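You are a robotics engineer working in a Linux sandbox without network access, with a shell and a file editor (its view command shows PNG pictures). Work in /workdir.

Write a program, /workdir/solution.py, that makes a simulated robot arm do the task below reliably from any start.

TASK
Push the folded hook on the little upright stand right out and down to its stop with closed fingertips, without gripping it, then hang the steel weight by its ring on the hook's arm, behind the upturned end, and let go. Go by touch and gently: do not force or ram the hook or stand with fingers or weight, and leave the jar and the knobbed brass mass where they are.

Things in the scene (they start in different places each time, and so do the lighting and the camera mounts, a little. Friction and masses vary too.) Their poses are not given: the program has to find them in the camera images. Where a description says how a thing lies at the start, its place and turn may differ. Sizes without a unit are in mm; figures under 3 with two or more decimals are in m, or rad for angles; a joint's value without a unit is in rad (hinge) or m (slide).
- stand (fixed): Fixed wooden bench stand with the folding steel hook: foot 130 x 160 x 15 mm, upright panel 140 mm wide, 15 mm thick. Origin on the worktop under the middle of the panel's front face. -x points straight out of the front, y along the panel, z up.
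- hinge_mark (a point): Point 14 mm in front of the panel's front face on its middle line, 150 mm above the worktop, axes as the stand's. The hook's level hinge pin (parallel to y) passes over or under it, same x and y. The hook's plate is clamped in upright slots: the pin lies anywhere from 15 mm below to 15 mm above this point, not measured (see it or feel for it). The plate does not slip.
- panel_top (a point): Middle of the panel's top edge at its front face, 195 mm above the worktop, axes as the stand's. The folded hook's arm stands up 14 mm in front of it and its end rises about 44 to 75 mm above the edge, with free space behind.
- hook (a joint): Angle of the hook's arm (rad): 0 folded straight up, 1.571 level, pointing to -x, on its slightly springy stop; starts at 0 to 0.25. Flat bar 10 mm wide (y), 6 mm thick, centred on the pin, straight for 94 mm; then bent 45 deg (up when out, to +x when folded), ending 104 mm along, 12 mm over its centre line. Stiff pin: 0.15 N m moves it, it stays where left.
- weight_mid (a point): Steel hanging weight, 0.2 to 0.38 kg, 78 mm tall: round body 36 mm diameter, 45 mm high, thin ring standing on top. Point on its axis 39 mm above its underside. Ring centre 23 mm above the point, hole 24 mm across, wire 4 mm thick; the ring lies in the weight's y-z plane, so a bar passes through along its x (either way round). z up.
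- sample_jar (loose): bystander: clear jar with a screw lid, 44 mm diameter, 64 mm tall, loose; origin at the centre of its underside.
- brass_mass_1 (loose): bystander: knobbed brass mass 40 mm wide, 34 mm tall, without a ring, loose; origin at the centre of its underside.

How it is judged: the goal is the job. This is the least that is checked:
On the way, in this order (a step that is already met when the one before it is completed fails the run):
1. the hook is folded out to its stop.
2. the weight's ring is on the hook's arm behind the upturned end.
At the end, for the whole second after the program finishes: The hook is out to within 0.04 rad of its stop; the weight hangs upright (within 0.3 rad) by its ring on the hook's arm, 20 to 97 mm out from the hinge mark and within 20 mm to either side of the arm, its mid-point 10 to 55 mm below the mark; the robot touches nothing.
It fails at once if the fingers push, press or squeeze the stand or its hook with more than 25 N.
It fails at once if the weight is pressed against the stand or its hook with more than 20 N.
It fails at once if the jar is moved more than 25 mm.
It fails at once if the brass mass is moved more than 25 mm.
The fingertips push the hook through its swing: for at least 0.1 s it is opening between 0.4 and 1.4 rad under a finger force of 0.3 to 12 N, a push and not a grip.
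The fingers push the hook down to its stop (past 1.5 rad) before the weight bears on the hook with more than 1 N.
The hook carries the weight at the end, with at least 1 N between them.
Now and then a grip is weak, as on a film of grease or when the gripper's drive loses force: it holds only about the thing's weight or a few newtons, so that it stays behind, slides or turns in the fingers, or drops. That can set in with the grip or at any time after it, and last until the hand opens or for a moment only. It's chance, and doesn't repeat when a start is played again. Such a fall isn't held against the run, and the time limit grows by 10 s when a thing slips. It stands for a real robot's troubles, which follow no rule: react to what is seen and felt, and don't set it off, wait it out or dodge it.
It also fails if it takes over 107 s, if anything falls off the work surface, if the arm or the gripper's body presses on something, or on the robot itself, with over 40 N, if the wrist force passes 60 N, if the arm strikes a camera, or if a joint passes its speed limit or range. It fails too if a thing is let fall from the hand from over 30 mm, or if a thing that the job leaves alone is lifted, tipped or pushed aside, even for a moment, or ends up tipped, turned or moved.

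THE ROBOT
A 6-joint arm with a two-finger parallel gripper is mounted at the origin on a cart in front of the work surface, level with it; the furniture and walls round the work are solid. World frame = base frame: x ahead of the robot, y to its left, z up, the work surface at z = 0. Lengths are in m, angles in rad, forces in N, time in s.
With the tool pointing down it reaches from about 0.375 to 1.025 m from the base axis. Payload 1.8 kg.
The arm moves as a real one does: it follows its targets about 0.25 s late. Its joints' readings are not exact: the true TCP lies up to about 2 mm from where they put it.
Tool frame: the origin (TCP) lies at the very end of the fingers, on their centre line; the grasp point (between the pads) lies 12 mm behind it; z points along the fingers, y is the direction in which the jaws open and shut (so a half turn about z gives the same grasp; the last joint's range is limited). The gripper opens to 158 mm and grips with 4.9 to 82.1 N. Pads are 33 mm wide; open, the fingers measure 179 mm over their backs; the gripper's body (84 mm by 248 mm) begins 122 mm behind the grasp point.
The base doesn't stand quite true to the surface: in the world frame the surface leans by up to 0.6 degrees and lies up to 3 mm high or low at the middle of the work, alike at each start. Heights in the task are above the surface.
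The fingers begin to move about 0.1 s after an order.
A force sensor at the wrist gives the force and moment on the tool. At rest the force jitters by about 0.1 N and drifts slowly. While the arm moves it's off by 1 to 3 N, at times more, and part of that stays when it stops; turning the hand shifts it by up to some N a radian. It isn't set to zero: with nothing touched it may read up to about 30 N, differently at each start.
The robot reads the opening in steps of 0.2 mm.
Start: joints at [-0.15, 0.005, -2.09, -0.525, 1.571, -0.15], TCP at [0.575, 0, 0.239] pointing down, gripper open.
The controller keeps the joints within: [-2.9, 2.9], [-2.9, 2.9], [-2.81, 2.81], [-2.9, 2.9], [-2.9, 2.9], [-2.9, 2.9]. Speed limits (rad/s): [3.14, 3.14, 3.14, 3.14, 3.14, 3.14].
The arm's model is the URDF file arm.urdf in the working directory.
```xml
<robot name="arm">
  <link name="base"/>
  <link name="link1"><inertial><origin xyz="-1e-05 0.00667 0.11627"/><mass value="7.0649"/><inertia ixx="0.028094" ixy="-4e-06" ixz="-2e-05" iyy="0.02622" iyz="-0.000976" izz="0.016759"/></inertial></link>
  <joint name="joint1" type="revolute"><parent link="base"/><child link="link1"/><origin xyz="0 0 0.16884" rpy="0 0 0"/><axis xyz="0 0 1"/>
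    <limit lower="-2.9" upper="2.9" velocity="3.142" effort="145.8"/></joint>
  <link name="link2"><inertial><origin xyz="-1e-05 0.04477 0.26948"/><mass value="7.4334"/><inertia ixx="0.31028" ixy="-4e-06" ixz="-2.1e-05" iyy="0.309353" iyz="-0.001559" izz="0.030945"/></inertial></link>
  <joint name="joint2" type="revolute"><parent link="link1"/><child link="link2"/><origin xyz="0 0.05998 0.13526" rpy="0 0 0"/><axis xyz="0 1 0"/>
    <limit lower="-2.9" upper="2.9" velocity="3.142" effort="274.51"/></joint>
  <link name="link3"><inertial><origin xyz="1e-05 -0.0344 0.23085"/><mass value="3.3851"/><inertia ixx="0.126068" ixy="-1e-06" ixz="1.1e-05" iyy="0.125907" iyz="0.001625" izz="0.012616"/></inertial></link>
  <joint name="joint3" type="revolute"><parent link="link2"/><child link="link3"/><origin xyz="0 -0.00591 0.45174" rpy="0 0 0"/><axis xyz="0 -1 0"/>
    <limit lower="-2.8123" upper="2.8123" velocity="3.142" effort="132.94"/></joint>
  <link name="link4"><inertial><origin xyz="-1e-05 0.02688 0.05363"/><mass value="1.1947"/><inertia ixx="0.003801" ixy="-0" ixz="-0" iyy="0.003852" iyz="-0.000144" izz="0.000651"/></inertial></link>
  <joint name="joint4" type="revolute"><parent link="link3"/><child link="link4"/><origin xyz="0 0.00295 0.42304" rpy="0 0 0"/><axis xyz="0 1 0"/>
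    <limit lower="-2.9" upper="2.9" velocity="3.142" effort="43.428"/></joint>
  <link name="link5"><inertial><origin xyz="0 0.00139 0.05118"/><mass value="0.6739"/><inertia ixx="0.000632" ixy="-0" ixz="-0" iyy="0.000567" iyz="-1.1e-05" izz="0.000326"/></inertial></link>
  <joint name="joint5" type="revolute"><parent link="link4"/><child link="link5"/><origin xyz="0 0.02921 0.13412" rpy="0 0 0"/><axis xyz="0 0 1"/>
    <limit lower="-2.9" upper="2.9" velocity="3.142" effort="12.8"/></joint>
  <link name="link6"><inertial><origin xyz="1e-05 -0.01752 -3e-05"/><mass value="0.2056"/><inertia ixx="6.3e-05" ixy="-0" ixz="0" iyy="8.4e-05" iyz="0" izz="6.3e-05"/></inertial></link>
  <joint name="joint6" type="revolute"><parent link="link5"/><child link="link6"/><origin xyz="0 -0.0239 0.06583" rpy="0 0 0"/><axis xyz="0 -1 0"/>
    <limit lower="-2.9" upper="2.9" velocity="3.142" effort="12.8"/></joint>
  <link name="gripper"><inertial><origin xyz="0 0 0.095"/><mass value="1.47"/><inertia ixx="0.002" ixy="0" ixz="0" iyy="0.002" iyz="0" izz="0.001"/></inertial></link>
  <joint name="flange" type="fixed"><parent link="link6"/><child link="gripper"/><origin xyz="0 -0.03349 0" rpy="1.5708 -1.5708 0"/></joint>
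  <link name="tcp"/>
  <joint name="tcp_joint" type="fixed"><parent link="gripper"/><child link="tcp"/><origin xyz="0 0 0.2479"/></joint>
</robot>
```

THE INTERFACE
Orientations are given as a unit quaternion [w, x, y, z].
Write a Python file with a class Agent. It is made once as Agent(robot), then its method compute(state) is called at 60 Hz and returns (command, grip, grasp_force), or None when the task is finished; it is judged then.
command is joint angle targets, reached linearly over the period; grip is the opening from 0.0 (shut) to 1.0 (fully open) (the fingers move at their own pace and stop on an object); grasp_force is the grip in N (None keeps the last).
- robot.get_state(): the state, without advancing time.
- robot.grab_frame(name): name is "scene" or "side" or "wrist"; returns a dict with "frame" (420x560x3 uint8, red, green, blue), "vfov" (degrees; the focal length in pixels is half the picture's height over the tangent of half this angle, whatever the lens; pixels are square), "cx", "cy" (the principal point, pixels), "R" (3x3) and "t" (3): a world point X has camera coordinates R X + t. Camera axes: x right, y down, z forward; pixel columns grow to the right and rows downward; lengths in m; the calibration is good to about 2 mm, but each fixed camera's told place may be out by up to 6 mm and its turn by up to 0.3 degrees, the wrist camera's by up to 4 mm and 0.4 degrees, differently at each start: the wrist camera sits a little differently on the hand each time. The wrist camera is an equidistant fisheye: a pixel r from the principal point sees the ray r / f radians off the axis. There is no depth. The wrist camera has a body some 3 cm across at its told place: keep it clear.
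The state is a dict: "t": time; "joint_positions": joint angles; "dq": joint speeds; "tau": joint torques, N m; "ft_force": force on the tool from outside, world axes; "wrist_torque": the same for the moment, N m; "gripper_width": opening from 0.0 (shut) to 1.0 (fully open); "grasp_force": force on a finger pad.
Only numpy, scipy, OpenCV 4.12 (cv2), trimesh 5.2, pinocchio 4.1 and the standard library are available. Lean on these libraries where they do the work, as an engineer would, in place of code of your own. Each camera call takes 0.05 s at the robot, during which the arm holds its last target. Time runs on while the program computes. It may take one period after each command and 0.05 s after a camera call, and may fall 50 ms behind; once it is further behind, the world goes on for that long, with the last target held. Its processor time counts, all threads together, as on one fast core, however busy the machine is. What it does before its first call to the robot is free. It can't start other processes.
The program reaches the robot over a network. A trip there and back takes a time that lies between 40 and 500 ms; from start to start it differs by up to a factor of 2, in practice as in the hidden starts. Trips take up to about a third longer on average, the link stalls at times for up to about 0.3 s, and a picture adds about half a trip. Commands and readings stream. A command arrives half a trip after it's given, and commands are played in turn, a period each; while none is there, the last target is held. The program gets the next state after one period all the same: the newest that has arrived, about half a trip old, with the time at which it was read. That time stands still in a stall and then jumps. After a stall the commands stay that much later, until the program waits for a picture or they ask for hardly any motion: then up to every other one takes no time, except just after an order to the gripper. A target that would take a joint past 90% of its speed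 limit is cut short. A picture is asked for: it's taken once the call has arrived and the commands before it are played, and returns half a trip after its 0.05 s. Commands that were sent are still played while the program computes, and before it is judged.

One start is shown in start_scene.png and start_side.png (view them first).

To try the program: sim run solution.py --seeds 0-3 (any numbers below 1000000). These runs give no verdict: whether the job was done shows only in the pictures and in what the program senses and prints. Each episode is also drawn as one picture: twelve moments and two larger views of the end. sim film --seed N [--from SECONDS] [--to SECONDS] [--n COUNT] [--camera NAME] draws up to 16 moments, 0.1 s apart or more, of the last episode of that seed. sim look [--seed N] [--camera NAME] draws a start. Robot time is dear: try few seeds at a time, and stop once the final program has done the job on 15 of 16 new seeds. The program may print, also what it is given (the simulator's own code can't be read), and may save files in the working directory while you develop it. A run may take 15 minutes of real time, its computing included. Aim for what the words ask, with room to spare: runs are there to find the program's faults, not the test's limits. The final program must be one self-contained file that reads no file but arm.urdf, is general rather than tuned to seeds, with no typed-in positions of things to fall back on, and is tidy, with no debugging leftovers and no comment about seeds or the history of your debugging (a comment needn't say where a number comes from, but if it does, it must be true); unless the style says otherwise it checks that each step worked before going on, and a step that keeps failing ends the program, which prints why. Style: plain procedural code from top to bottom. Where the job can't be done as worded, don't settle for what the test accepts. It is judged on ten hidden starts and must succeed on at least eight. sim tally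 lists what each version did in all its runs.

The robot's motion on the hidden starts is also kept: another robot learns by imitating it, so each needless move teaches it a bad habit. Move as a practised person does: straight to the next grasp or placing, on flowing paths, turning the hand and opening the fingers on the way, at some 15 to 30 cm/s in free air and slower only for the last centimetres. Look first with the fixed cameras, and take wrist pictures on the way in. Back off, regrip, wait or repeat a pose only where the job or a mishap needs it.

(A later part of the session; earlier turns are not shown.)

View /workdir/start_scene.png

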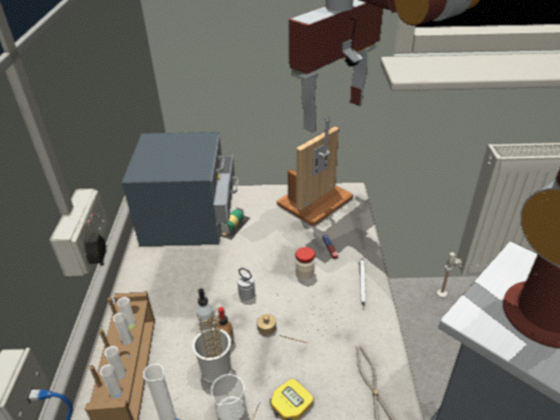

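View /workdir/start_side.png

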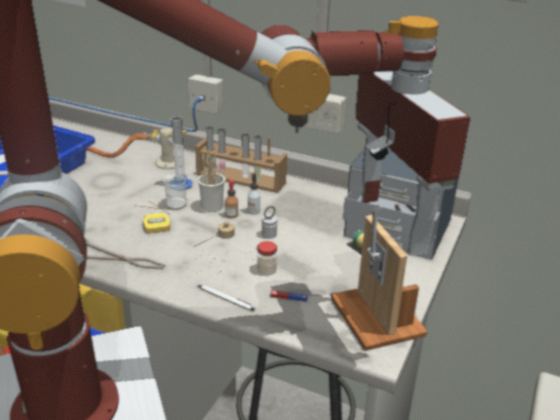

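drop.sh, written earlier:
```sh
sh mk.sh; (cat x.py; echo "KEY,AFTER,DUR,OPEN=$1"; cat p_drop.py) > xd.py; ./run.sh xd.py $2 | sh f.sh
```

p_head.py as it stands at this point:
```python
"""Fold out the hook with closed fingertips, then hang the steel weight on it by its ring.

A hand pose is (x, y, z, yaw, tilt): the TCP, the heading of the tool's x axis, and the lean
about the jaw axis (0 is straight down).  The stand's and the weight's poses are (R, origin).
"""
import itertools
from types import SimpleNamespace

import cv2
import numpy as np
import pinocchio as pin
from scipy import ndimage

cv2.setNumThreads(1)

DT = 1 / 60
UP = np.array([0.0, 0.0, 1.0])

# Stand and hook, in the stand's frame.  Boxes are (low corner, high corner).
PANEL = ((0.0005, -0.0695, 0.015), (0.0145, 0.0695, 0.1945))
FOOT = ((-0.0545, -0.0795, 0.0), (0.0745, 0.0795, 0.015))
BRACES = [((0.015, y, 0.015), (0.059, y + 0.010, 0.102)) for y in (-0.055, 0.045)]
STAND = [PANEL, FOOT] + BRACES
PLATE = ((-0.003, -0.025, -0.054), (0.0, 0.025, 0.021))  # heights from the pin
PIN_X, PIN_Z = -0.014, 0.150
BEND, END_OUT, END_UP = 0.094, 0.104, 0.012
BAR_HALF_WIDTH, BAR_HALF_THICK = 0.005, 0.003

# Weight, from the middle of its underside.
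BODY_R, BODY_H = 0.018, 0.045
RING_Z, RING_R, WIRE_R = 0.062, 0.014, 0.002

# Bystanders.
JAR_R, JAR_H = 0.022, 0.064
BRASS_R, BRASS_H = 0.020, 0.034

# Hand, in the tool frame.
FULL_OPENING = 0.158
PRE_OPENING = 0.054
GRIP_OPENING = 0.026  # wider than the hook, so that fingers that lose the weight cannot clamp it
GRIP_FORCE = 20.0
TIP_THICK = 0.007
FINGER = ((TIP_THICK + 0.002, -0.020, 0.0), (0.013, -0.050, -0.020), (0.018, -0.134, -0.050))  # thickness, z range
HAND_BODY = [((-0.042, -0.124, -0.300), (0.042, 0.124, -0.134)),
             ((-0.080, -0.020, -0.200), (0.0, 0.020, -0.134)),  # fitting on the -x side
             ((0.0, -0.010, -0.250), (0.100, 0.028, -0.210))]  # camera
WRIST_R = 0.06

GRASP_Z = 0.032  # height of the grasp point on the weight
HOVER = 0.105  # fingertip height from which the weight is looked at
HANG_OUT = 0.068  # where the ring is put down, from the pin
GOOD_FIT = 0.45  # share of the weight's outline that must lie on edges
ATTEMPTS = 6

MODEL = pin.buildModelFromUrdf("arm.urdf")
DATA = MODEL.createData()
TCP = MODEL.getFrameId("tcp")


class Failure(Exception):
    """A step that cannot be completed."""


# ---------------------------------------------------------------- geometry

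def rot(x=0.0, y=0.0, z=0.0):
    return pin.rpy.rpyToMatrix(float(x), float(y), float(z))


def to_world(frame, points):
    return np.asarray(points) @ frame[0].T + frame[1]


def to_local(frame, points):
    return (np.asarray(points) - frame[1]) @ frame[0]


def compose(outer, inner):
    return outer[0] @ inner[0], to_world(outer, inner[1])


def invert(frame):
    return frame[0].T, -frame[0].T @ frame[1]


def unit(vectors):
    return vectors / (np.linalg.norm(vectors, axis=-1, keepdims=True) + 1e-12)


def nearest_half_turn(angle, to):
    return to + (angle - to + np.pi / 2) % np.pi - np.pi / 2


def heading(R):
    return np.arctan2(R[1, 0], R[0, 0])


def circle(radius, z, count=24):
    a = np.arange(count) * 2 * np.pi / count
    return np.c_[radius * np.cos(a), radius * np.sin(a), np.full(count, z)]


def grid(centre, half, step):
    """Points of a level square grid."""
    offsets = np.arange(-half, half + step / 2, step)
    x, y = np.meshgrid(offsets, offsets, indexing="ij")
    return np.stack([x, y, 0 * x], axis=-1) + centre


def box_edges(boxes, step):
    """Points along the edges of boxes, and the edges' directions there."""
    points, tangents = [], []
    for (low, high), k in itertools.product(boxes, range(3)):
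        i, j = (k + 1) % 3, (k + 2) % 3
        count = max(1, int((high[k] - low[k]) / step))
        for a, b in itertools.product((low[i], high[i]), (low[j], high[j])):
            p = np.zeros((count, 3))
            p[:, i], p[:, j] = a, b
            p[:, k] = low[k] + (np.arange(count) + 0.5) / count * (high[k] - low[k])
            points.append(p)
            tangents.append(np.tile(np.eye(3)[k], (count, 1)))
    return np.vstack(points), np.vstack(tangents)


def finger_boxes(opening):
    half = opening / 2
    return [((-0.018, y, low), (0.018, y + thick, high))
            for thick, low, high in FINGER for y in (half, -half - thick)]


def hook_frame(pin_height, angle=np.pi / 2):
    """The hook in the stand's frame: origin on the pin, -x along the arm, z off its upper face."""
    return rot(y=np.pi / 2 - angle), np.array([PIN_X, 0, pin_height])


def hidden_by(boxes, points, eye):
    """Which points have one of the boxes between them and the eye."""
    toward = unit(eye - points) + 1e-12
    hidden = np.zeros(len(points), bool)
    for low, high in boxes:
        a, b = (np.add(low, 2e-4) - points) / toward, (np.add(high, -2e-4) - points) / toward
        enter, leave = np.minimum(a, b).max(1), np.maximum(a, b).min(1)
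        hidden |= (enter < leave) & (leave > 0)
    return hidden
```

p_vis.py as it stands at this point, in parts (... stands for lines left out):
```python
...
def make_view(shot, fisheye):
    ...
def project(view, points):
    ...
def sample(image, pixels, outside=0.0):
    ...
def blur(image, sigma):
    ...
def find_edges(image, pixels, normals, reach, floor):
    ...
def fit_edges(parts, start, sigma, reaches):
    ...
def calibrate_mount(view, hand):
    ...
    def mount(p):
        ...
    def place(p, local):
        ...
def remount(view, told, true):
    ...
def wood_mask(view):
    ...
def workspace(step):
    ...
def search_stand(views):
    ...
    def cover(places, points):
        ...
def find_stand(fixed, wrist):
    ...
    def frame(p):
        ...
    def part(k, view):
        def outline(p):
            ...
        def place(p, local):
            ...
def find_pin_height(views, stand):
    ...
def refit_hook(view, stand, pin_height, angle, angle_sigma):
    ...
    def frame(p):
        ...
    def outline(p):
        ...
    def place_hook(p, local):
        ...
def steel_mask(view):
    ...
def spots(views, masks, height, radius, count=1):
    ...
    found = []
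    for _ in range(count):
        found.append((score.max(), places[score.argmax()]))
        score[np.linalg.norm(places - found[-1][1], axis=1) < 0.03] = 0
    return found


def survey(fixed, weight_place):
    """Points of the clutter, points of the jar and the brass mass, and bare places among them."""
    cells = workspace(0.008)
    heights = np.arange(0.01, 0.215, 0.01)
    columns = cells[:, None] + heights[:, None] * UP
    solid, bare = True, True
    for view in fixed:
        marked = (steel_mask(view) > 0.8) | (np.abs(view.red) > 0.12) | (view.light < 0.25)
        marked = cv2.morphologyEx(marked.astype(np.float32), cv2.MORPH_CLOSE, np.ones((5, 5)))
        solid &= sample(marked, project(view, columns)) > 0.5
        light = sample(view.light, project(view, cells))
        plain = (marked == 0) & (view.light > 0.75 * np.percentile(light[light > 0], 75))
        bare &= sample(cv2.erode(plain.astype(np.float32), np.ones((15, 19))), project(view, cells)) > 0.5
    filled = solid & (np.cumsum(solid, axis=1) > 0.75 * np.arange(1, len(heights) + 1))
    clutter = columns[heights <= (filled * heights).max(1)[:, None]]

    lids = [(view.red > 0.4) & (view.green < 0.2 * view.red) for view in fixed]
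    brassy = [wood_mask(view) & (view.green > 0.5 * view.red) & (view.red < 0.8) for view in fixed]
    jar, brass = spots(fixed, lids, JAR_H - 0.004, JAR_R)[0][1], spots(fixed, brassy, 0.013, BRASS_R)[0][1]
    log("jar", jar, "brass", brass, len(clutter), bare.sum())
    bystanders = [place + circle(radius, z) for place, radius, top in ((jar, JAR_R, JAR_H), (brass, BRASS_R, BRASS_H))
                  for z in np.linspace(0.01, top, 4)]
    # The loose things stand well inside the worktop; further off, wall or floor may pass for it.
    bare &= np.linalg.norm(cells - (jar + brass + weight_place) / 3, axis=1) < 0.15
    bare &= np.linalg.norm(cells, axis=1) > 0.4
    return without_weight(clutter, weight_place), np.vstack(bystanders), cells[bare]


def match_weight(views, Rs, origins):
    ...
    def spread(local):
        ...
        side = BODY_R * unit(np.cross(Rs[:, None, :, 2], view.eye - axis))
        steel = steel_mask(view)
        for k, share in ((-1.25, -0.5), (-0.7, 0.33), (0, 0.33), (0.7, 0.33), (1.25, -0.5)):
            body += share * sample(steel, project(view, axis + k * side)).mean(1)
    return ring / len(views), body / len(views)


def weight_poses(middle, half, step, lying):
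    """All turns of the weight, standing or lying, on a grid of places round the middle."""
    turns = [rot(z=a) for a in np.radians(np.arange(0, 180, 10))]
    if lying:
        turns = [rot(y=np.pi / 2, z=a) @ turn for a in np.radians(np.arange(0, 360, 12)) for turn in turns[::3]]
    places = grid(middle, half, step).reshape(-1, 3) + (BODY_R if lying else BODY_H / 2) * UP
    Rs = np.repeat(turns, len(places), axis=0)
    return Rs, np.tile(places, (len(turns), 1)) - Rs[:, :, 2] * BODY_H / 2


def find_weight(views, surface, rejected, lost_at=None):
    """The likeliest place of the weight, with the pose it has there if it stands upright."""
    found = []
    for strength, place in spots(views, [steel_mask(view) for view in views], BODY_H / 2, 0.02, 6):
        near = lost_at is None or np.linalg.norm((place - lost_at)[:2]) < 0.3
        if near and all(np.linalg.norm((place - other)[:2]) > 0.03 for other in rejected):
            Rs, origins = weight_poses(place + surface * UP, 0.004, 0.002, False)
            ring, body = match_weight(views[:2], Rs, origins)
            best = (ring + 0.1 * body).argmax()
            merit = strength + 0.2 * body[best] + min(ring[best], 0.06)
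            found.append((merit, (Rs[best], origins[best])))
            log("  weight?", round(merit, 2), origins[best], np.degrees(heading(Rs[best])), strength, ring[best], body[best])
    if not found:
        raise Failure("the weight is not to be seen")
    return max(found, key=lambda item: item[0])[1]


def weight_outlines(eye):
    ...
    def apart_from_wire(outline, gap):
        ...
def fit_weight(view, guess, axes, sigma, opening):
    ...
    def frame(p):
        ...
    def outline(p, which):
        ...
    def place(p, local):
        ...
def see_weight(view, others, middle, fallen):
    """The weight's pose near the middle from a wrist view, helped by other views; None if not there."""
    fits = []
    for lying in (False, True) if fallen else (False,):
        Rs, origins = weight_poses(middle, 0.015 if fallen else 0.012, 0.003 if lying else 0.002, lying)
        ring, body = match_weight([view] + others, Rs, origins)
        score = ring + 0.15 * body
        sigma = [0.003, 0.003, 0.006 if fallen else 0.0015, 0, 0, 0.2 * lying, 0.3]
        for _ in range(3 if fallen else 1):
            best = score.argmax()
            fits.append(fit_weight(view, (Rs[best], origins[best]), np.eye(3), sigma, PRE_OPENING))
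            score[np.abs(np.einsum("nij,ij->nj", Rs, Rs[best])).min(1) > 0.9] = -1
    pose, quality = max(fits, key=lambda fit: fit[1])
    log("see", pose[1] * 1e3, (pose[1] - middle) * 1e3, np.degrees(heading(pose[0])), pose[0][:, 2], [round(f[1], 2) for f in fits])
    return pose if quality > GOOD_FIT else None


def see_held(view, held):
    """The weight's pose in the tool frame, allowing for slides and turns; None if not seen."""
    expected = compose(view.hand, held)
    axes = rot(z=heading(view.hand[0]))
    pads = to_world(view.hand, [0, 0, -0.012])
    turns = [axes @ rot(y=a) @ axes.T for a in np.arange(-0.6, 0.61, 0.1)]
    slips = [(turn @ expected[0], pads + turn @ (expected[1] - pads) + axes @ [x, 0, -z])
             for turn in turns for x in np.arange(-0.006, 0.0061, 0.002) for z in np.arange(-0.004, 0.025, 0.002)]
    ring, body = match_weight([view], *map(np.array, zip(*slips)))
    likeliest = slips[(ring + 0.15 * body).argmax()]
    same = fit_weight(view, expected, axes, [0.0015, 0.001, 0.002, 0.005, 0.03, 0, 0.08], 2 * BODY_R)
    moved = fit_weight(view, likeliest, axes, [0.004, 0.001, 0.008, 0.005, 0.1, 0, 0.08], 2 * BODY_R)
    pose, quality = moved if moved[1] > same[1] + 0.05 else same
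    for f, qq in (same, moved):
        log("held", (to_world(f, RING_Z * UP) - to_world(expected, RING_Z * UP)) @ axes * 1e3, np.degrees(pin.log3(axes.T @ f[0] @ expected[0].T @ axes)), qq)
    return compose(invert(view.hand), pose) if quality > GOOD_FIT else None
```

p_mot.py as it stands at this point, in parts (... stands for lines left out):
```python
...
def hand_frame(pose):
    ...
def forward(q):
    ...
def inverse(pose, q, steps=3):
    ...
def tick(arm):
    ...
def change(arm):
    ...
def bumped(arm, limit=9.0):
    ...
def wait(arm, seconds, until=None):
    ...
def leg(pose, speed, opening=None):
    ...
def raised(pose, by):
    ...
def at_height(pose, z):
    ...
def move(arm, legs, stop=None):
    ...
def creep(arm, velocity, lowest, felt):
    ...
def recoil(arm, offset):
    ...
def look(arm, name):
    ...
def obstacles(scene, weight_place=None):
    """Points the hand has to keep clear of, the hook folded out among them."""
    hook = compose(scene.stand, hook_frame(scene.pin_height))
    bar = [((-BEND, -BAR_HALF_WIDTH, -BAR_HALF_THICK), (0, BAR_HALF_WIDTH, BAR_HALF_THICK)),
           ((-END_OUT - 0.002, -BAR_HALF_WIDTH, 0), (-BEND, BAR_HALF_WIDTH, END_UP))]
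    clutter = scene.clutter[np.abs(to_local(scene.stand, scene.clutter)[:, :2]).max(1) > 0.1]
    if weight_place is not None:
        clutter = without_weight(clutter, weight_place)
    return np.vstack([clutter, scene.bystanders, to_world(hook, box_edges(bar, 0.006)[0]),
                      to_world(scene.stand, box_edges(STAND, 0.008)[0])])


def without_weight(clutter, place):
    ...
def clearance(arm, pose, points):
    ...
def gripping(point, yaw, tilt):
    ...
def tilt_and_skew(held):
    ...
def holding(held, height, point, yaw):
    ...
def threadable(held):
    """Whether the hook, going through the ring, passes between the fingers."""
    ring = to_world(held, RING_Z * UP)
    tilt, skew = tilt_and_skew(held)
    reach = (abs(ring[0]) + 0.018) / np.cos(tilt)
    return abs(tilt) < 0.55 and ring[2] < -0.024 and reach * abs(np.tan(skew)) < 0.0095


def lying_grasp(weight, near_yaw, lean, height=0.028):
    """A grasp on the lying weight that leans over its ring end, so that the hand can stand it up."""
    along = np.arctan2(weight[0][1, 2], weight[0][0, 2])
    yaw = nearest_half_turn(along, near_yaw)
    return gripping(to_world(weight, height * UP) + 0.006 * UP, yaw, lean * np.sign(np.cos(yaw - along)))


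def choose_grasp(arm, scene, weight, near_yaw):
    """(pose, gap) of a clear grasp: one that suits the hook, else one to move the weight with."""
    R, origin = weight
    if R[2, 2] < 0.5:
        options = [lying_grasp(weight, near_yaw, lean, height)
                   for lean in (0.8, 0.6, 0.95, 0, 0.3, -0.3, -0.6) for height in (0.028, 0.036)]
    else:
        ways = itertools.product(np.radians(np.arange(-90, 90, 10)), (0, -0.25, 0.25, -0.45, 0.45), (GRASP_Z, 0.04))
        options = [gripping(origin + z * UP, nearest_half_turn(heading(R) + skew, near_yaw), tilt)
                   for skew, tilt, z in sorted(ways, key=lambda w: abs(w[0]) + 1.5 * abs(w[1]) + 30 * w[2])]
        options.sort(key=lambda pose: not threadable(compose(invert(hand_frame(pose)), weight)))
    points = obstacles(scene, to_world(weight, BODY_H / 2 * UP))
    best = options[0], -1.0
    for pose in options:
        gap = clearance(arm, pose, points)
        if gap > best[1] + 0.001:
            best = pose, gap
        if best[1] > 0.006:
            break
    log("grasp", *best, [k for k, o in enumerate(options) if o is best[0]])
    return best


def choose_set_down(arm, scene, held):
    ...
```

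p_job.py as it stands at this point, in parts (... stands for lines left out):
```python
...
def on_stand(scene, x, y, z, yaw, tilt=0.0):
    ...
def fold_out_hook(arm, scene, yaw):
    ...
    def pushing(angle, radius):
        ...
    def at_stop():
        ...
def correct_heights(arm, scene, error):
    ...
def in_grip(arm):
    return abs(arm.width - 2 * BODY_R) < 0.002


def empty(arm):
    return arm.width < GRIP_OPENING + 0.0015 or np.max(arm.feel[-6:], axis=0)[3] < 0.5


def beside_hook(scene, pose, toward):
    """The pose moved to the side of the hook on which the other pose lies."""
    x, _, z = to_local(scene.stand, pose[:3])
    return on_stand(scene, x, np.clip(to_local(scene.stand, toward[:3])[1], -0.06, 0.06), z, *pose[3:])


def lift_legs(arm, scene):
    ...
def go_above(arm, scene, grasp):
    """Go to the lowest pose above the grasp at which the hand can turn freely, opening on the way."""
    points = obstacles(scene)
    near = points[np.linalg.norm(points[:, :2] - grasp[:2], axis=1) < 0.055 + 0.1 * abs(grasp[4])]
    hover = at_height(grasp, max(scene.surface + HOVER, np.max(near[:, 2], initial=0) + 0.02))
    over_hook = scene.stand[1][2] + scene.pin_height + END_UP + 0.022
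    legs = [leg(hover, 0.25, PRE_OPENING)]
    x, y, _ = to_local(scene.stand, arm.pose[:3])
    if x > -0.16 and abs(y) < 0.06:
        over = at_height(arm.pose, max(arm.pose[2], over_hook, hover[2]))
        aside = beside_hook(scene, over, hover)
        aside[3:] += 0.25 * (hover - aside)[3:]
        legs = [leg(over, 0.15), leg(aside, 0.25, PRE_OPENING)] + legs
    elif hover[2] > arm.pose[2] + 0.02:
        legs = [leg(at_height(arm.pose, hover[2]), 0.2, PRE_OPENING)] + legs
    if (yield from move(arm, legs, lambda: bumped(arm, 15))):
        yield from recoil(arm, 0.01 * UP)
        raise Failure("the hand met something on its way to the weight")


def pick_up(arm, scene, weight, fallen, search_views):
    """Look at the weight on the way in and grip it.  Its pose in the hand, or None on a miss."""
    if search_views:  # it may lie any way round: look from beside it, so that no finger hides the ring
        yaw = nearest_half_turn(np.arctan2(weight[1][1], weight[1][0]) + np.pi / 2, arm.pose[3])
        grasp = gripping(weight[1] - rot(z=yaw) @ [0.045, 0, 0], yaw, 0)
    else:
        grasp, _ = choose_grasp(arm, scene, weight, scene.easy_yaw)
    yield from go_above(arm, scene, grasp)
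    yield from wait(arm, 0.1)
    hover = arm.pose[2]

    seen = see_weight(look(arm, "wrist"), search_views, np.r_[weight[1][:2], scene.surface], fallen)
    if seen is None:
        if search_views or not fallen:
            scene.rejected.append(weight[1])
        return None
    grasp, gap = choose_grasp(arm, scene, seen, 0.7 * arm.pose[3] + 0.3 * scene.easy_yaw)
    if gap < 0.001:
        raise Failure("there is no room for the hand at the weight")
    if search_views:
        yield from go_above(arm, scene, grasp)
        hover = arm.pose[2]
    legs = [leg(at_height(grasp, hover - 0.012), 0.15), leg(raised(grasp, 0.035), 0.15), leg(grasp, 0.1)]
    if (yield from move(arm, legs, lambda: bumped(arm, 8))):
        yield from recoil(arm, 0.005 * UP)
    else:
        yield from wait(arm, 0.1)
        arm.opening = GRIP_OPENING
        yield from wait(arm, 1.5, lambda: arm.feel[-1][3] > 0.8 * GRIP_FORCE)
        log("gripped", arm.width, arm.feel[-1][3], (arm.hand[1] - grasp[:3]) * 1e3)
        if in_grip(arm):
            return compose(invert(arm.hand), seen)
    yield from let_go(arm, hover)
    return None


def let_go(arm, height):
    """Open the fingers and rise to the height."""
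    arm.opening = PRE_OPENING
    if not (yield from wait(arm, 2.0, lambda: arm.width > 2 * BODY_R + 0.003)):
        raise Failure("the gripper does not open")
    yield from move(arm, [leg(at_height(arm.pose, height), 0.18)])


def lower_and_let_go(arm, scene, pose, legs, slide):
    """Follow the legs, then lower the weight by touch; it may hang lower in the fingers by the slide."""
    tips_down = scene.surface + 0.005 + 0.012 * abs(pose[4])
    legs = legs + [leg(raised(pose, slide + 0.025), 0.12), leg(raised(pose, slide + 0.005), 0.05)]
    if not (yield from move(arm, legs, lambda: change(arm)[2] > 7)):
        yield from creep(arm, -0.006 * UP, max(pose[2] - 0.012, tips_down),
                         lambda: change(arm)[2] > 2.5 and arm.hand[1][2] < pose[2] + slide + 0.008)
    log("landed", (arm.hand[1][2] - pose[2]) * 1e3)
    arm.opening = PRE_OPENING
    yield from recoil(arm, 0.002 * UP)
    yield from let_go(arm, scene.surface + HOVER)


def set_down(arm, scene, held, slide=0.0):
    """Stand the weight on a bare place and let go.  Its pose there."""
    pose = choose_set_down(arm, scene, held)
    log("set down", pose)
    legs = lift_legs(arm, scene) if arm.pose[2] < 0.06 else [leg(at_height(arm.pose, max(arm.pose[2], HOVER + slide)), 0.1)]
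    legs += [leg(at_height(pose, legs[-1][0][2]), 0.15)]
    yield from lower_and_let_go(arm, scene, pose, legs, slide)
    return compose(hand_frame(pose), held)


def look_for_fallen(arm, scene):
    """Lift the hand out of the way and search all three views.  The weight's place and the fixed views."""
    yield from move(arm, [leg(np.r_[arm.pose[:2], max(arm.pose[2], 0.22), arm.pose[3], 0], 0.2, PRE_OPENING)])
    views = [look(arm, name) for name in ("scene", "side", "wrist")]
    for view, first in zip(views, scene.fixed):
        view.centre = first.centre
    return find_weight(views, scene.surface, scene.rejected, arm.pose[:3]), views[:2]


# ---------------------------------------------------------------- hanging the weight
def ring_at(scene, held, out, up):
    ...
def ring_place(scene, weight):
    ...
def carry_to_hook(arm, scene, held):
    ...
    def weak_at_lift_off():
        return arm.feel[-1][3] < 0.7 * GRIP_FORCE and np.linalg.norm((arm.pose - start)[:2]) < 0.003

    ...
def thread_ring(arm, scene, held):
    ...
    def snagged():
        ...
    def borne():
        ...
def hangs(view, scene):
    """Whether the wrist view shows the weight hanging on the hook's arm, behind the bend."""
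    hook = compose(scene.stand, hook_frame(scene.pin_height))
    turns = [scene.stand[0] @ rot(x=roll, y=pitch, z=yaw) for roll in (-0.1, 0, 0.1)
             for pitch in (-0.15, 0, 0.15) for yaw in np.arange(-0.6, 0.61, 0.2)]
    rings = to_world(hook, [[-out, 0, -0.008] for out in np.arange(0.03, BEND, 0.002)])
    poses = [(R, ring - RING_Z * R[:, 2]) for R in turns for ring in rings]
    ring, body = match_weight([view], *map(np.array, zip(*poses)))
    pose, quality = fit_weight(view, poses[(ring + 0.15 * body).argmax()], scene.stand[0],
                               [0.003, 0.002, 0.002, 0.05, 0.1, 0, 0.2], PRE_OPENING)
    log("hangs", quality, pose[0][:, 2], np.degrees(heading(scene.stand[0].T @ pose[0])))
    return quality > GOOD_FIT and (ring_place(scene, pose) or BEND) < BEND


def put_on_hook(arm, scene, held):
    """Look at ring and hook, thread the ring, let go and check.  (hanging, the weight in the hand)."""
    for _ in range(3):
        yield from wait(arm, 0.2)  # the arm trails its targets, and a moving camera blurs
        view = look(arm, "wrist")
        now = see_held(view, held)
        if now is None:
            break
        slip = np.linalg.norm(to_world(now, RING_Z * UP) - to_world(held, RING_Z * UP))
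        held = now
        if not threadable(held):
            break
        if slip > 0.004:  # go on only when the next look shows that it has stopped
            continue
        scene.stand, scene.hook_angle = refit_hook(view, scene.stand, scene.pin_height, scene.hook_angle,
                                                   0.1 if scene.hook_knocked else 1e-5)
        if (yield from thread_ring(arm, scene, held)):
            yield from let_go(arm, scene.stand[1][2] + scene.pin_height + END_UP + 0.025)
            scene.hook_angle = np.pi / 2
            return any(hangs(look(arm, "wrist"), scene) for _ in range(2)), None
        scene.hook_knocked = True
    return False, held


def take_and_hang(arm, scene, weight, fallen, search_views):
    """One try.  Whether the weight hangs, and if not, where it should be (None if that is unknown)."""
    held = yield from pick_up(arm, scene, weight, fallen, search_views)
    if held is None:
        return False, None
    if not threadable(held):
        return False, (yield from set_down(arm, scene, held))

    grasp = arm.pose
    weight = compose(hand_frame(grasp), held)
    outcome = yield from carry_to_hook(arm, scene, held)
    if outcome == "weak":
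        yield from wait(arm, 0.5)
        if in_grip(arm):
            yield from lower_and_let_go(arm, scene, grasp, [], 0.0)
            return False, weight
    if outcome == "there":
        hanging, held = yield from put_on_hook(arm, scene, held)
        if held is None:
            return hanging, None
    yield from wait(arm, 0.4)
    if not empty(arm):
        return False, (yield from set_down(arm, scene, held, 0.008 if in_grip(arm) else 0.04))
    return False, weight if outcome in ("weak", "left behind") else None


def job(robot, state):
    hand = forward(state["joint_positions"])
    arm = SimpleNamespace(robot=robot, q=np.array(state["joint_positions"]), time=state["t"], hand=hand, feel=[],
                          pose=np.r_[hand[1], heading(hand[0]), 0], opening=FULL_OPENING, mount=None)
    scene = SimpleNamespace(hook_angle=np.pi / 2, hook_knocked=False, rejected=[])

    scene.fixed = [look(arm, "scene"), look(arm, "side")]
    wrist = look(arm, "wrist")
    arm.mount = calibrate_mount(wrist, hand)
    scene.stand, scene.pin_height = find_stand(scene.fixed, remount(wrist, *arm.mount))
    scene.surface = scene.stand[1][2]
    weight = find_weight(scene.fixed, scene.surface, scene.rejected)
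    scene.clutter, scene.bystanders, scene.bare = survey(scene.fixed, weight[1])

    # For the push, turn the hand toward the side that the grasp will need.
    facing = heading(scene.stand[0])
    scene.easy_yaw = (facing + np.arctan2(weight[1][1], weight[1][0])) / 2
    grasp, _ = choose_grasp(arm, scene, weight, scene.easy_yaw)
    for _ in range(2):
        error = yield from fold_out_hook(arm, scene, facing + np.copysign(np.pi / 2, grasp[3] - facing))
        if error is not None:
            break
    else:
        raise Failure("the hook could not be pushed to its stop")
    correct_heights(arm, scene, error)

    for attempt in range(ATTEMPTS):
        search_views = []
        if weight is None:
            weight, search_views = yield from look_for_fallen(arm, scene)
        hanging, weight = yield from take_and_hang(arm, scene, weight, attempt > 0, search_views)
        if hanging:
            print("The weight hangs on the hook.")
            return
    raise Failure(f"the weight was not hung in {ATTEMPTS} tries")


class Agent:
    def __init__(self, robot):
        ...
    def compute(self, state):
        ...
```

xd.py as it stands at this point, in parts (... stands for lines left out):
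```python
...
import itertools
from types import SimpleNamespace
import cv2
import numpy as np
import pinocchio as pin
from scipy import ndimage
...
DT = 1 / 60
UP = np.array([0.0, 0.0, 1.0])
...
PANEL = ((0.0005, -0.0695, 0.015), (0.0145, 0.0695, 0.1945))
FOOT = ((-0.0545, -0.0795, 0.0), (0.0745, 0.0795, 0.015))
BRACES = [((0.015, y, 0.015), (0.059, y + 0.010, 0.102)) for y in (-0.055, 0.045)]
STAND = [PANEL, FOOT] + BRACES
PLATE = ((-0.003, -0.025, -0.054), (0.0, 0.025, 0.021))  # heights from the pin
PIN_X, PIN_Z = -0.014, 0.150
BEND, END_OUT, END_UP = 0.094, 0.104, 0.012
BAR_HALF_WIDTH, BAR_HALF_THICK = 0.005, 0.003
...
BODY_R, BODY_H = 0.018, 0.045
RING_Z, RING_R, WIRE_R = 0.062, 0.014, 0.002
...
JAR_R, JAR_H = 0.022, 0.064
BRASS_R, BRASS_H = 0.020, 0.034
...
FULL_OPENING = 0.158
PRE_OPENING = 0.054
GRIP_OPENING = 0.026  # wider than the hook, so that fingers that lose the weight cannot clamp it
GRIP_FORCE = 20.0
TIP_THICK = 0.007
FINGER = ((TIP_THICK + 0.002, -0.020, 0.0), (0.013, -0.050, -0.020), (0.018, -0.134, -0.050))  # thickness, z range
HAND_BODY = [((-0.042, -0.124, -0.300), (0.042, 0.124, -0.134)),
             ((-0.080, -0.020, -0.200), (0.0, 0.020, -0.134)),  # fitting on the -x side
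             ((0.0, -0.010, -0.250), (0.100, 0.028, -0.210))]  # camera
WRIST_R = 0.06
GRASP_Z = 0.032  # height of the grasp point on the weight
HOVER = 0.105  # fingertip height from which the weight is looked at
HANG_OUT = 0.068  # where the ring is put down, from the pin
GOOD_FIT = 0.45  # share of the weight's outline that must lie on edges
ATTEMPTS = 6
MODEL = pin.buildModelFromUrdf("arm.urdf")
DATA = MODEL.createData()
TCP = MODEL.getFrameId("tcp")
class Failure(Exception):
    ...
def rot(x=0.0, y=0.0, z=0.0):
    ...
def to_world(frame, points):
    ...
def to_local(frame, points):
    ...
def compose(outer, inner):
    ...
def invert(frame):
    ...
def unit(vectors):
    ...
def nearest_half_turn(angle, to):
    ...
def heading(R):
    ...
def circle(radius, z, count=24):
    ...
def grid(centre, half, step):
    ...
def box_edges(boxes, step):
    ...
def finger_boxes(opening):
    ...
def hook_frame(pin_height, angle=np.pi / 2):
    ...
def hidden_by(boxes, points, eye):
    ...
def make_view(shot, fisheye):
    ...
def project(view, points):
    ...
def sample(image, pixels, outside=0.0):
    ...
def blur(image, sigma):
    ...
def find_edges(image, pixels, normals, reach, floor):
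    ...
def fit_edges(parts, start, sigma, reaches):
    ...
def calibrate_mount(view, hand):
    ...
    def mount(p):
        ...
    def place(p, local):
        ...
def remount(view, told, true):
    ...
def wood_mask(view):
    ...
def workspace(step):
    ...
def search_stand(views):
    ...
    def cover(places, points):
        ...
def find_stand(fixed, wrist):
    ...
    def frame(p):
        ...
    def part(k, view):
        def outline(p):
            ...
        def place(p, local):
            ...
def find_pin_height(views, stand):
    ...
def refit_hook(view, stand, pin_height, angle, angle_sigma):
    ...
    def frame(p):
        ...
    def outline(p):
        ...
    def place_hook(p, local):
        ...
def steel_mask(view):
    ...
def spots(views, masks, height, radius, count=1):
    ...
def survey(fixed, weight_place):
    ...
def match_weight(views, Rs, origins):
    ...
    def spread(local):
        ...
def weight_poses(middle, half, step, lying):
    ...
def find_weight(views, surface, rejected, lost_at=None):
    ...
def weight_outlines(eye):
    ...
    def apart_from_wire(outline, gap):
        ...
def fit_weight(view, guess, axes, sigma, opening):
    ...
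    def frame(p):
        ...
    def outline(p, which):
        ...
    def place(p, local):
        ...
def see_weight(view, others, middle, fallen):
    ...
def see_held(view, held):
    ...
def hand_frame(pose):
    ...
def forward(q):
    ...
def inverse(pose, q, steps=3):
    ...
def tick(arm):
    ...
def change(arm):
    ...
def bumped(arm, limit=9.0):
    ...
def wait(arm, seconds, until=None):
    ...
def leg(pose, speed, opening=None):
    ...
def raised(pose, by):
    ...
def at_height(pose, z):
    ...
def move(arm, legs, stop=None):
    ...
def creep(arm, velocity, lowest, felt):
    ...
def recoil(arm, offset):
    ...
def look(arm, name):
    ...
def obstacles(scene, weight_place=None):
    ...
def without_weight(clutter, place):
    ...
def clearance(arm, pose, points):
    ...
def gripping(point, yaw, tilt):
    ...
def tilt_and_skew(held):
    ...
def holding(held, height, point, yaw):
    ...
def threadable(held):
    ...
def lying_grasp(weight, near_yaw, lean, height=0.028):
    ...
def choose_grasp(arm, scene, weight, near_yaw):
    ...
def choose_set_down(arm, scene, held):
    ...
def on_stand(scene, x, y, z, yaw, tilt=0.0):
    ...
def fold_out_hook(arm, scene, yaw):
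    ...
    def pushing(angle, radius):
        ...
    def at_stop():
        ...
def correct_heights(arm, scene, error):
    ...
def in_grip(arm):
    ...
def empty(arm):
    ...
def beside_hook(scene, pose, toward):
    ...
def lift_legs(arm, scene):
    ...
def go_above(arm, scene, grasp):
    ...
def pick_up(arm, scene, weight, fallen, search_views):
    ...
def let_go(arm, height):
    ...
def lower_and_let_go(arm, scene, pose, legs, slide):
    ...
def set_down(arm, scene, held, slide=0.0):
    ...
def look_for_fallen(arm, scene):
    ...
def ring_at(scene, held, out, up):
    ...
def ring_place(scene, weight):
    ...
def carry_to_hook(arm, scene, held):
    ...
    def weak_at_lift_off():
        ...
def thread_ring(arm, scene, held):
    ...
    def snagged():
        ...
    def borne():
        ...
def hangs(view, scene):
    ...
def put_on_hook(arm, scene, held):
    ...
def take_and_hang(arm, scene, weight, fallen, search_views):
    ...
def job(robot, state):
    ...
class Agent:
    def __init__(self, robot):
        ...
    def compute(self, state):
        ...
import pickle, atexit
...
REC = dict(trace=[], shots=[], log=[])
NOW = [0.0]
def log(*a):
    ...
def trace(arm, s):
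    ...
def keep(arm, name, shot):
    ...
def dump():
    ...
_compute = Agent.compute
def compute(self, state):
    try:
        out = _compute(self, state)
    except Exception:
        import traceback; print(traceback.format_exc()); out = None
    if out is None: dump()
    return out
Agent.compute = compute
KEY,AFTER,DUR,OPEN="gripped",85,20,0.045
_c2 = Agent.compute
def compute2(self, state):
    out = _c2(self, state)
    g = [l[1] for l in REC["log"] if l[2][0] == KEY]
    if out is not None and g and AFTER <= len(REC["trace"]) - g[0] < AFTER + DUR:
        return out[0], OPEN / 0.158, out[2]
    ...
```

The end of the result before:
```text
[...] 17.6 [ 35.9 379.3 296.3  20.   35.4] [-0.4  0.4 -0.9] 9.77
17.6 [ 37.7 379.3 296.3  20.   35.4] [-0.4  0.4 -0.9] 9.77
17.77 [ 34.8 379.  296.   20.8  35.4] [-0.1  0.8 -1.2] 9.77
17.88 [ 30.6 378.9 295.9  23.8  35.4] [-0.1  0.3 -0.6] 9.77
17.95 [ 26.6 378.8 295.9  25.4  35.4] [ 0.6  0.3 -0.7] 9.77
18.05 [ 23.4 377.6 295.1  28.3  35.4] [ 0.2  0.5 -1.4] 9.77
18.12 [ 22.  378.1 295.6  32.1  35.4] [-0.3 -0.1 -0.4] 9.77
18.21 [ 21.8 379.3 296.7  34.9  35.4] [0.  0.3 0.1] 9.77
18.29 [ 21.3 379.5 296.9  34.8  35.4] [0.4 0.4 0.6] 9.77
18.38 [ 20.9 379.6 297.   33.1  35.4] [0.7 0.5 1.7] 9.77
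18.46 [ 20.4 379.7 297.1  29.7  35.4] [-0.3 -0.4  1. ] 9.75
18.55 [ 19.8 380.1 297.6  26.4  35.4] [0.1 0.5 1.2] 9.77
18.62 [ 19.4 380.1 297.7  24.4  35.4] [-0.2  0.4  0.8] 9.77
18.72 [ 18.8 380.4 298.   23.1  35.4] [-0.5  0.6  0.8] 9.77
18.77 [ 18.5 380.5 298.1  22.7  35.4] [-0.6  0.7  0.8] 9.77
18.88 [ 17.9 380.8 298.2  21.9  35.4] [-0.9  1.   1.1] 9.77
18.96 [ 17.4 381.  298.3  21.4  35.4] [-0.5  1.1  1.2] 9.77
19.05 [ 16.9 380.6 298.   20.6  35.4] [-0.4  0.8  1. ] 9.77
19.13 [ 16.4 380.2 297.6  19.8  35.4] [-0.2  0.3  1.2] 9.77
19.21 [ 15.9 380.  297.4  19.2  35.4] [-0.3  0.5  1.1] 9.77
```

```bash
cd /workdir; cat > sub.py <<'E'
def sub(f,pairs):
    s=open(f).read()
    for a,b in pairs:
        assert s.count(a)==1,(f,a,s.count(a)); s=s.replace(a,b)
    open(f,'w').write(s)
def between(f,a,b,new):
    s=open(f).read(); i=s.index(a); j=s.index(b,i); open(f,'w').write(s[:i]+new+s[j:])
E
python3 - <<'E'
from sub import *
sub('p_head.py',[("ATTEMPTS = 6","ATTEMPTS = 7"),("GOOD_FIT = 0.45  # share of the weight's outline that must lie on edges\n","")])
sub('p_vis.py',[
("def survey(fixed, weight_place):","def survey(fixed, stand, weight_place):"),
("    clutter = columns[heights <= (filled * heights).max(1)[:, None]]\n","    clutter = columns[heights <= (filled * heights).max(1)[:, None]]\n    clutter = clutter[np.abs(to_local(stand, clutter)[:, :2]).max(1) > 0.1]  # the stand has its own model\n"),
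("all(np.linalg.norm((place - other)[:2]) > 0.03 for other in rejected):","np.all(np.linalg.norm((np.reshape(rejected, (-1, 3)) - place)[:, :2], axis=1) > 0.025):"),
("    return pose if quality > GOOD_FIT else None","    return pose if quality > 0.62 else None"),
("pose) if quality > GOOD_FIT else None","pose) if quality > 0.5 else None"),
('''    slips = [(turn @ expected[0], pads + turn @ (expected[1] - pads) + axes @ [x, 0, -z])
             for turn in turns for x in np.arange(-0.006, 0.0061, 0.002) for z in np.arange(-0.004, 0.025, 0.002)]
''','''    spins = [expected[0] @ rot(z=a) for a in (-0.25, 0, 0.25)]
    shifts = [axes @ [x, 0, -z] for x in (-0.004, -0.002, 0, 0.002, 0.004) for z in np.arange(-0.003, 0.025, 0.003)]
    slips = [(turn @ spin, pads + turn @ (expected[1] - pads) + shift)
             for turn in turns for spin in spins for shift in shifts]
'''),
("0.1, 0, 0.08], 2 * BODY_R)","0.1, 0, 0.15], 2 * BODY_R)"),
])
sub('p_mot.py',[
('''    clutter = scene.clutter[np.abs(to_local(scene.stand, scene.clutter)[:, :2]).max(1) > 0.1]
    if weight_place is not None:
        clutter = without_weight(clutter, weight_place)
''','''    clutter = scene.clutter if weight_place is None else without_weight(scene.clutter, weight_place)
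'''),
])
between('p_job.py','def pick_up(','def look_for_fallen','''def pick_up(arm, scene, weight, fallen, search_views):
    """Look at the weight on the way in and grip it.  Its pose in the hand, or None on a miss."""
    middle = np.r_[to_world(weight, BODY_H / 2 * UP)[:2], scene.surface]
    if search_views or lying(weight):  # look from beside it, so that no finger hides the ring
        yaw = nearest_half_turn(np.arctan2(middle[1], middle[0]) + np.pi / 2, 0.5 * (arm.pose[3] + scene.easy_yaw))
        yield from go_above(arm, scene, gripping(middle - rot(z=yaw) @ [0.045, 0, 0], yaw, 0))
    elif np.linalg.norm(arm.pose[:3] - middle) > 0.04:
        yield from go_above(arm, scene, choose_grasp(arm, scene, weight, scene.easy_yaw)[0])
    yield from wait(arm, 0.1)

    seen = see_weight(look(arm, "wrist"), search_views, middle, fallen)
    if seen is None:
        if search_views or not fallen:
            scene.rejected.append(middle)
        return None
    grasp, gap = choose_grasp(arm, scene, seen, 0.7 * arm.pose[3] + 0.3 * scene.easy_yaw)
    if gap < 0.001:
        raise Failure("there is no room for the hand at the weight")
    if search_views or lying(seen) or (arm.pose[2] < 0.05 and np.linalg.norm(grasp - arm.pose) > 0.3):
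        yield from go_above(arm, scene, grasp)

    top = max(arm.pose[2], scene.surface + HOVER)
    legs = [leg(at_height(grasp, z), 0.15) for z in (top - 0.012, grasp[2] + 0.035) if z < arm.pose[2]]
    if (yield from move(arm, legs + [leg(grasp, 0.1)], lambda: bumped(arm, 8))):
        yield from recoil(arm, 0.005 * UP)
    else:
        yield from wait(arm, 0.1)
        arm.opening = GRIP_OPENING
        yield from wait(arm, 1.5, lambda: np.min(arm.feel[-3:], axis=0)[3] > 2 and in_grip(arm))
        log("gripped", arm.width, arm.feel[-1][3], (arm.hand[1] - grasp[:3]) * 1e3)
        if in_grip(arm):
            return compose(invert(arm.hand), seen)
    yield from let_go(arm)
    yield from move(arm, [leg(at_height(arm.pose, top), 0.18)])
    return None


def let_go(arm):
    arm.opening = PRE_OPENING
    if not (yield from wait(arm, 2.0, lambda: arm.width > 2 * BODY_R + 0.003)):
        raise Failure("the gripper does not open")


def lower_to_worktop(arm, scene, pose, legs, slide):
    """Follow the legs, lower the weight by touch and let go.  It may have slid down by up to slide."""
    top = legs[-1][0][2] if legs else arm.pose[2]
    legs = legs + [leg(at_height(pose, min(top, pose[2] + slide + gap)), speed)
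                   for gap, speed in ((0.025, 0.12), (0.004, 0.05))]
    if not (yield from move(arm, legs, lambda: change(arm)[2] > 7 and arm.pose[2] < arm.hand[1][2] - 0.003)):
        yield from creep(arm, -0.006 * UP, pose[2] - 0.005,
                         lambda: change(arm)[2] > 2.5 and arm.hand[1][2] < pose[2] + slide + 0.008)
    log("landed", (arm.hand[1][2] - pose[2]) * 1e3)
    arm.opening = PRE_OPENING
    yield from recoil(arm, 0.002 * UP)
    yield from let_go(arm)


def set_down(arm, scene, held, slide=0.0):
    """Put the weight on a bare place, let go and rise.  Its pose there."""
    pose = choose_set_down(arm, scene, held)
    log("set down", pose)
    if arm.pose[2] < 0.06:
        legs = lift_legs(arm, scene)
    else:
        legs = [leg(at_height(arm.pose, max(arm.pose[2], scene.surface + HOVER + slide)), 0.1)]
    legs.append(leg(at_height(pose, legs[-1][0][2]), 0.15))
    yield from lower_to_worktop(arm, scene, pose, legs, slide)
    yield from move(arm, [leg(at_height(arm.pose, scene.surface + HOVER), 0.18)])
    return compose(hand_frame(pose), held)


''')
sub('p_job.py',[
("    return find_weight(views, scene.surface, scene.rejected, arm.pose[:3]), views[:2]\n","    taken = scene.rejected + list(scene.clutter[scene.clutter[:, 2] > 0.055])\n    return find_weight(views, scene.surface, taken, arm.pose[:3]), views[:2]\n"),
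("return arm.feel[-1][3] < 0.7 * GRIP_FORCE and np.linalg.norm((arm.pose - start)[:2]) < 0.003","weak = np.max(arm.feel[-3:], axis=0)[3] < 0.8 * GRIP_FORCE\n        return weak and np.linalg.norm((arm.pose - start)[:2]) < 0.003"),
('''            yield from let_go(arm, scene.stand[1][2] + scene.pin_height + END_UP + 0.025)
''','''            yield from let_go(arm)
            yield from move(arm, [leg(at_height(arm.pose, above_hook(scene)), 0.18)])
'''),
('''    over_hook = scene.stand[1][2] + scene.pin_height + END_UP + 0.022
''',''),("max(arm.pose[2], over_hook, hover[2])","max(arm.pose[2], above_hook(scene), hover[2])"),
('''def beside_hook(''','''def above_hook(scene):
    """A fingertip height that clears the hook when it is out."""
    return scene.stand[1][2] + scene.pin_height + END_UP + 0.022


def beside_hook('''),
("quality > GOOD_FIT and","quality > 0.45 and"),
('''    if outcome == "weak":
        yield from wait(arm, 0.5)
        if in_grip(arm):
            yield from lower_and_let_go(arm, scene, grasp, [], 0.0)
            return False, weight
''','''    if outcome == "weak":  # put it back for a new grip
        if arm.pose[2] < grasp[2] + 0.008:
            yield from move(arm, [leg(grasp, 0.05, PRE_OPENING)])
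            yield from let_go(arm)
            return False, weight
        yield from wait(arm, 0.5)
        if in_grip(arm):
            yield from lower_to_worktop(arm, scene, grasp, [], 0.008)
            return False, weight
'''),
("survey(scene.fixed, weight[1])","survey(scene.fixed, scene.stand, weight[1])"),
])
sub('p_mot.py',[("    if R[2, 2] < 0.5:\n","    if lying(weight):\n"),("def lying_grasp(","def lying(weight):\n    return weight[0][2, 2] < 0.5\n\n\ndef lying_grasp(")])
s=open('p_vis.py').read()
s=s.replace("def weight_poses(middle, half, step, lying):","def weight_poses(middle, half, step, on_side):").replace("    if lying:\n","    if on_side:\n").replace("BODY_R if lying else","BODY_R if on_side else").replace("for lying in (False","for on_side in (False").replace("0.003 if lying else 0.002, lying)","0.003 if on_side else 0.002, on_side)").replace("0.2 * lying","0.2 * on_side")
open('p_vis.py','w').write(s)
E
cat >> p_drop.py <<'E'
_c3 = Agent.compute
def compute3(self, state):
    out = _c3(self, state)
    g = [l[1] for l in REC["log"] if l[2][0] == KEY]
    if OPEN == 0.026 and out is not None and len(g) == 1 and len(REC["trace"]) - g[0] >= AFTER:
        return out[0], out[1], 5.0
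    return out
Agent.compute = compute3
E
sh drop.sh '"gripped",85,20,0.045' 12; sh drop.sh '"gripped",0,0,0.026' 13;  sh drop.sh '"held",75,3,0.0365' 14,10
```

```text
seed 12: ran (53.03 s, 1.99 s of it while the program computed)
  peaks : {'wrist_N': 14.37, 'joint_speed': 0.57}
    0.00 grasp [ 0.378  0.228  0.017 -0.349  0.   ] 0.02 [0]
    6.69 stop True 1.695 [ 0.669 -0.868  1.321  0.622]
    6.72 grasp [ 0.378  0.228  0.017 -0.349  0.   ] 0.02 [0]
    8.23 see [376.452 229.385  -2.435] [-1.548  1.385 -0.826] 160.536 [ 0. -0.  1.] [(0.97)]
    8.23 grasp [ 0.376  0.229  0.018 -0.34   0.   ] 0.02 [0]
    10.25 gripped 0.035 19.999 [1.01  0.137 1.27 ]
    11.97 held [ 0.553  0.608 -0.364] [-0.048 -0.206  3.384] 0.162
    11.97 held [  0.447  -0.201 -12.301] [  0.626  -5.214 -13.582] 0.169
    16.18 see [391.549 140.913  19.121] [21.549 24.913 20.73 ] -40.240 [-0.646 -0.763 -0.   ] [(0.23), (0.29), (0.35), (0.91), (0.92), (0.57)]
    16.18 grasp [ 0.373  0.12   0.013 -2.273  0.   ] 0.02 [6]
    19.75 gripped 0.035 19.968 [1.362 0.034 1.012]
    19.75 set down [0.31  0.272 0.013 0.127 0.   ]
    24.09 landed 1.957
    26.39 see [286.184 271.569  18.693] [-19.382   1.148  20.302] 96.721 [ 0.993  0.117 -0.   ] [(0.38), (0.32), (0.27), (0.94), (0.92), (0.92)]
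    26.39 grasp [0.305 0.274 0.016 0.117 0.8  ] 0.017 [0]
    30.36 gripped 0.035 19.979 [ 0.163 -0.139  1.461]
    30.36 set down [ 0.303  0.271  0.018 -0.683 -0.771]
    35.73 landed -0.035
    36.98 grasp [ 0.302  0.272  0.018 -0.039  0.   ] 0.02 [0]
    38.52 see [302.717 273.144  -4.158] [ 0.721  1.149 -2.549] -4.165 [ 0. -0.  1.] [(0.95), (0.3), (0.28), (0.3), (0.2), (0.18)]
    38.52 grasp [ 0.303  0.273  0.016 -0.073  0.   ] 0.02 [0]
    40.98 gripped 0.035 19.999 [2.39  0.264 1.666]
    41.15 trouble 0.035 8.117 [0.472 0.238 1.034 8.989] [0.305 0.274 0.017] [ 0.303  0.273  0.018 -0.073  0.   ]
    41.68 see [303.021 273.129  -0.93 ] [2.691 0.251 0.679] -3.780 [ 0. -0.  1.] [(0.99), (0.74), (0.25), (0.19), (0.22), (0.22)]
    41.68 grasp [ 0.303  0.273  0.019 -0.066  0.   ] 0.02 [0]
    43.33 gripped 0.035 19.999 [-1.119 -0.276 -0.819]
    45.41 held [ 0.134 -0.24   0.531] [0.067 0.318 0.412] 0.948
    45.41 held [-0.068 -0.219  0.048] [0.068 0.213 0.381] 0.949
    45.41 hook [ 1.461 -0.751 -0.029  1.144] 1.570 0.792
    49.85 thread True -0.861 [ 0.125 -0.396  2.02   0.002] [-0.082  0.     0.093]
    51.12 hangs 0.904 [ 0.012 -0.001  1.   ] -0.071
    51.12 ring at [-66.481   0.314  -7.833]
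    The weight hangs on the hook.
seed 12 drawn, picture: /workdir/pics/film_42_12.png
1 run
seed 13: ran (37.03 s, 1.56 s of it while the program computed)
  peaks : {'wrist_N': 9.73, 'joint_speed': 0.48}
    0.00 grasp [0.4   0.308 0.02  1.571 0.   ] 0.02 [0]
    7.64 stop True -0.682 [ 0.788 -0.464  1.03   0.44 ]
    7.67 grasp [0.4   0.308 0.02  1.571 0.   ] 0.02 [0]
    9.28 see [398.548 308.592  -1.093] [-1.452  0.592 -0.342] 85.801 [ 0. -0.  1.] [(0.89)]
    9.28 grasp [0.399 0.309 0.019 1.498 0.   ] 0.02 [0]
    11.48 gripped 0.035 19.998 [0.473 0.282 1.051]
    11.79 trouble 0.035 5.016 [-1.187 -0.661  5.364  5.023] [0.4   0.309 0.02 ] [0.399 0.309 0.037 1.498 0.   ]
    15.47 landed 1.067
    15.98 see [400.79  309.254  -0.769] [ 2.714  0.944 -0.018] 85.474 [ 0. -0.  1.] [(0.92), (0.41), (0.26), (0.2), (0.16), (0.15)]
    15.98 grasp [0.401 0.309 0.019 1.492 0.   ] 0.02 [0]
    21.18 see [401.59  309.822  -3.879] [-0.41  -0.178 -3.128] 85.281 [0. 0. 1.] [(0.87), (0.45), (0.4), (0.21), (0.23), (0.16)]
    21.18 grasp [0.402 0.31  0.016 1.488 0.   ] 0.02 [0]
    24.67 gripped 0.035 5.006 [0.462 0.381 1.549]
    24.68 trouble 0.035 5.005 [-0.581 -0.605  2.776  5.006] [0.402 0.31  0.018] [0.402 0.31  0.016 1.488 0.   ]
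    25.29 see [403.037 309.99   -0.381] [1.909 0.547 0.37 ] 85.075 [ 0. -0.  1.] [(0.89), (0.42), (0.31), (0.2), (0.14), (0.29)]
    25.29 grasp [0.403 0.31  0.02  1.485 0.   ] 0.02 [0]
    27.12 gripped 0.035 19.996 [-3.032 -0.589 -2.152]
    29.41 held [ 0.017  2.883 -0.742] [ 0.079 -0.693 -0.649] 0.907
    29.41 held [1.408 1.699 0.46 ] [-0.242 -4.663  3.016] 0.567
    29.41 hook [-0.554  0.492 -0.075 -2.838] 1.570 0.791
    33.83 thread True -0.802 [-0.221 -0.496  2.026  0.003] [-0.082  0.     0.084]
    35.11 hangs 0.908 [0.013 0.009 1.   ] 0.083
    35.11 ring at [-66.11   -0.011  -8.763]
    The weight hangs on the hook.
seed 13 drawn, picture: /workdir/pics/film_43_13.png
1 run
seed 14: ran (19.96 s, 0.36 s of it while the program computed)
  peaks : {'wrist_N': 7.78, 'joint_speed': 0.47}
    0.00 grasp [0.464 0.372 0.017 0.873 0.   ] 0.012 [0]
    6.67 stop True 2.777 [0.018 1.133 1.113 0.492]
    6.73 grasp [0.464 0.372 0.017 0.873 0.   ] 0.012 [0]
    8.71 see [462.582 366.311   0.039] [-1.418 -5.689 -0.029] 70.390 [ 0. -0.  1.] [(0.94)]
    8.71 grasp [0.463 0.366 0.02  1.229 0.   ] 0.008 [0]
    11.02 gripped 0.035 20.003 [0.904 0.636 1.469]
    13.78 held [-0.951 -0.684  0.529] [ 0.275 -0.712  0.266] 0.816
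    13.78 held [-1.279 -0.634 -0.233] [ 0.272 -0.887  0.296] 0.828
    13.78 hook [ 1.169 -1.561 -0.059 -1.271] 1.570 0.864
    16.61 thread True 5.918 [-1.235  0.012  2.201 16.242] [-0.088  0.     0.109]
    17.96 hangs 0.899 [ 0.002 -0.009  1.   ] 0.199
    17.96 ring at [-67.971   0.487  -8.019]
    The weight hangs on the hook.
seed 10: ran (18.17 s, 0.29 s of it while the program computed)
  peaks : {'wrist_N': 7.63, 'joint_speed': 0.53}
    0.00 grasp [ 0.408  0.338  0.017 -1.047  0.   ] 0.02 [0]
    6.45 stop True 2.513 [ 0.279 -0.305  1.319  0.62 ]
    6.46 grasp [ 0.408  0.338  0.017 -1.047  0.   ] 0.02 [0]
    8.38 see [405.246 339.286  -0.698] [-2.754  1.286 -0.053] 115.723 [0. 0. 1.] [(0.98)]
    8.38 grasp [ 0.405  0.339  0.019 -1.122  0.   ] 0.02 [0]
    10.32 gripped 0.035 19.998 [0.496 0.166 1.025]
    12.72 held [0.21  0.86  0.639] [-0.13  -0.076 -0.271] 0.930
    12.72 held [0.52  0.826 1.363] [-0.122  0.056 -0.278] 0.930
    12.72 hook [ 1.707 -0.409 -0.044  3.547] 1.570 0.864
    15.28 thread True 6.442 [-0.981 -0.149  2.364  5.598] [-0.09  -0.     0.106]
    16.43 hangs 0.904 [0.001 0.005 1.   ] -0.729
    16.43 ring at [-67.322   0.111  -7.987]
    The weight hangs on the hook.
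seed 10 drawn, picture: /workdir/pics/film_45_10.png
seed 14 drawn, picture: /workdir/pics/film_45_14.png
2 run
```

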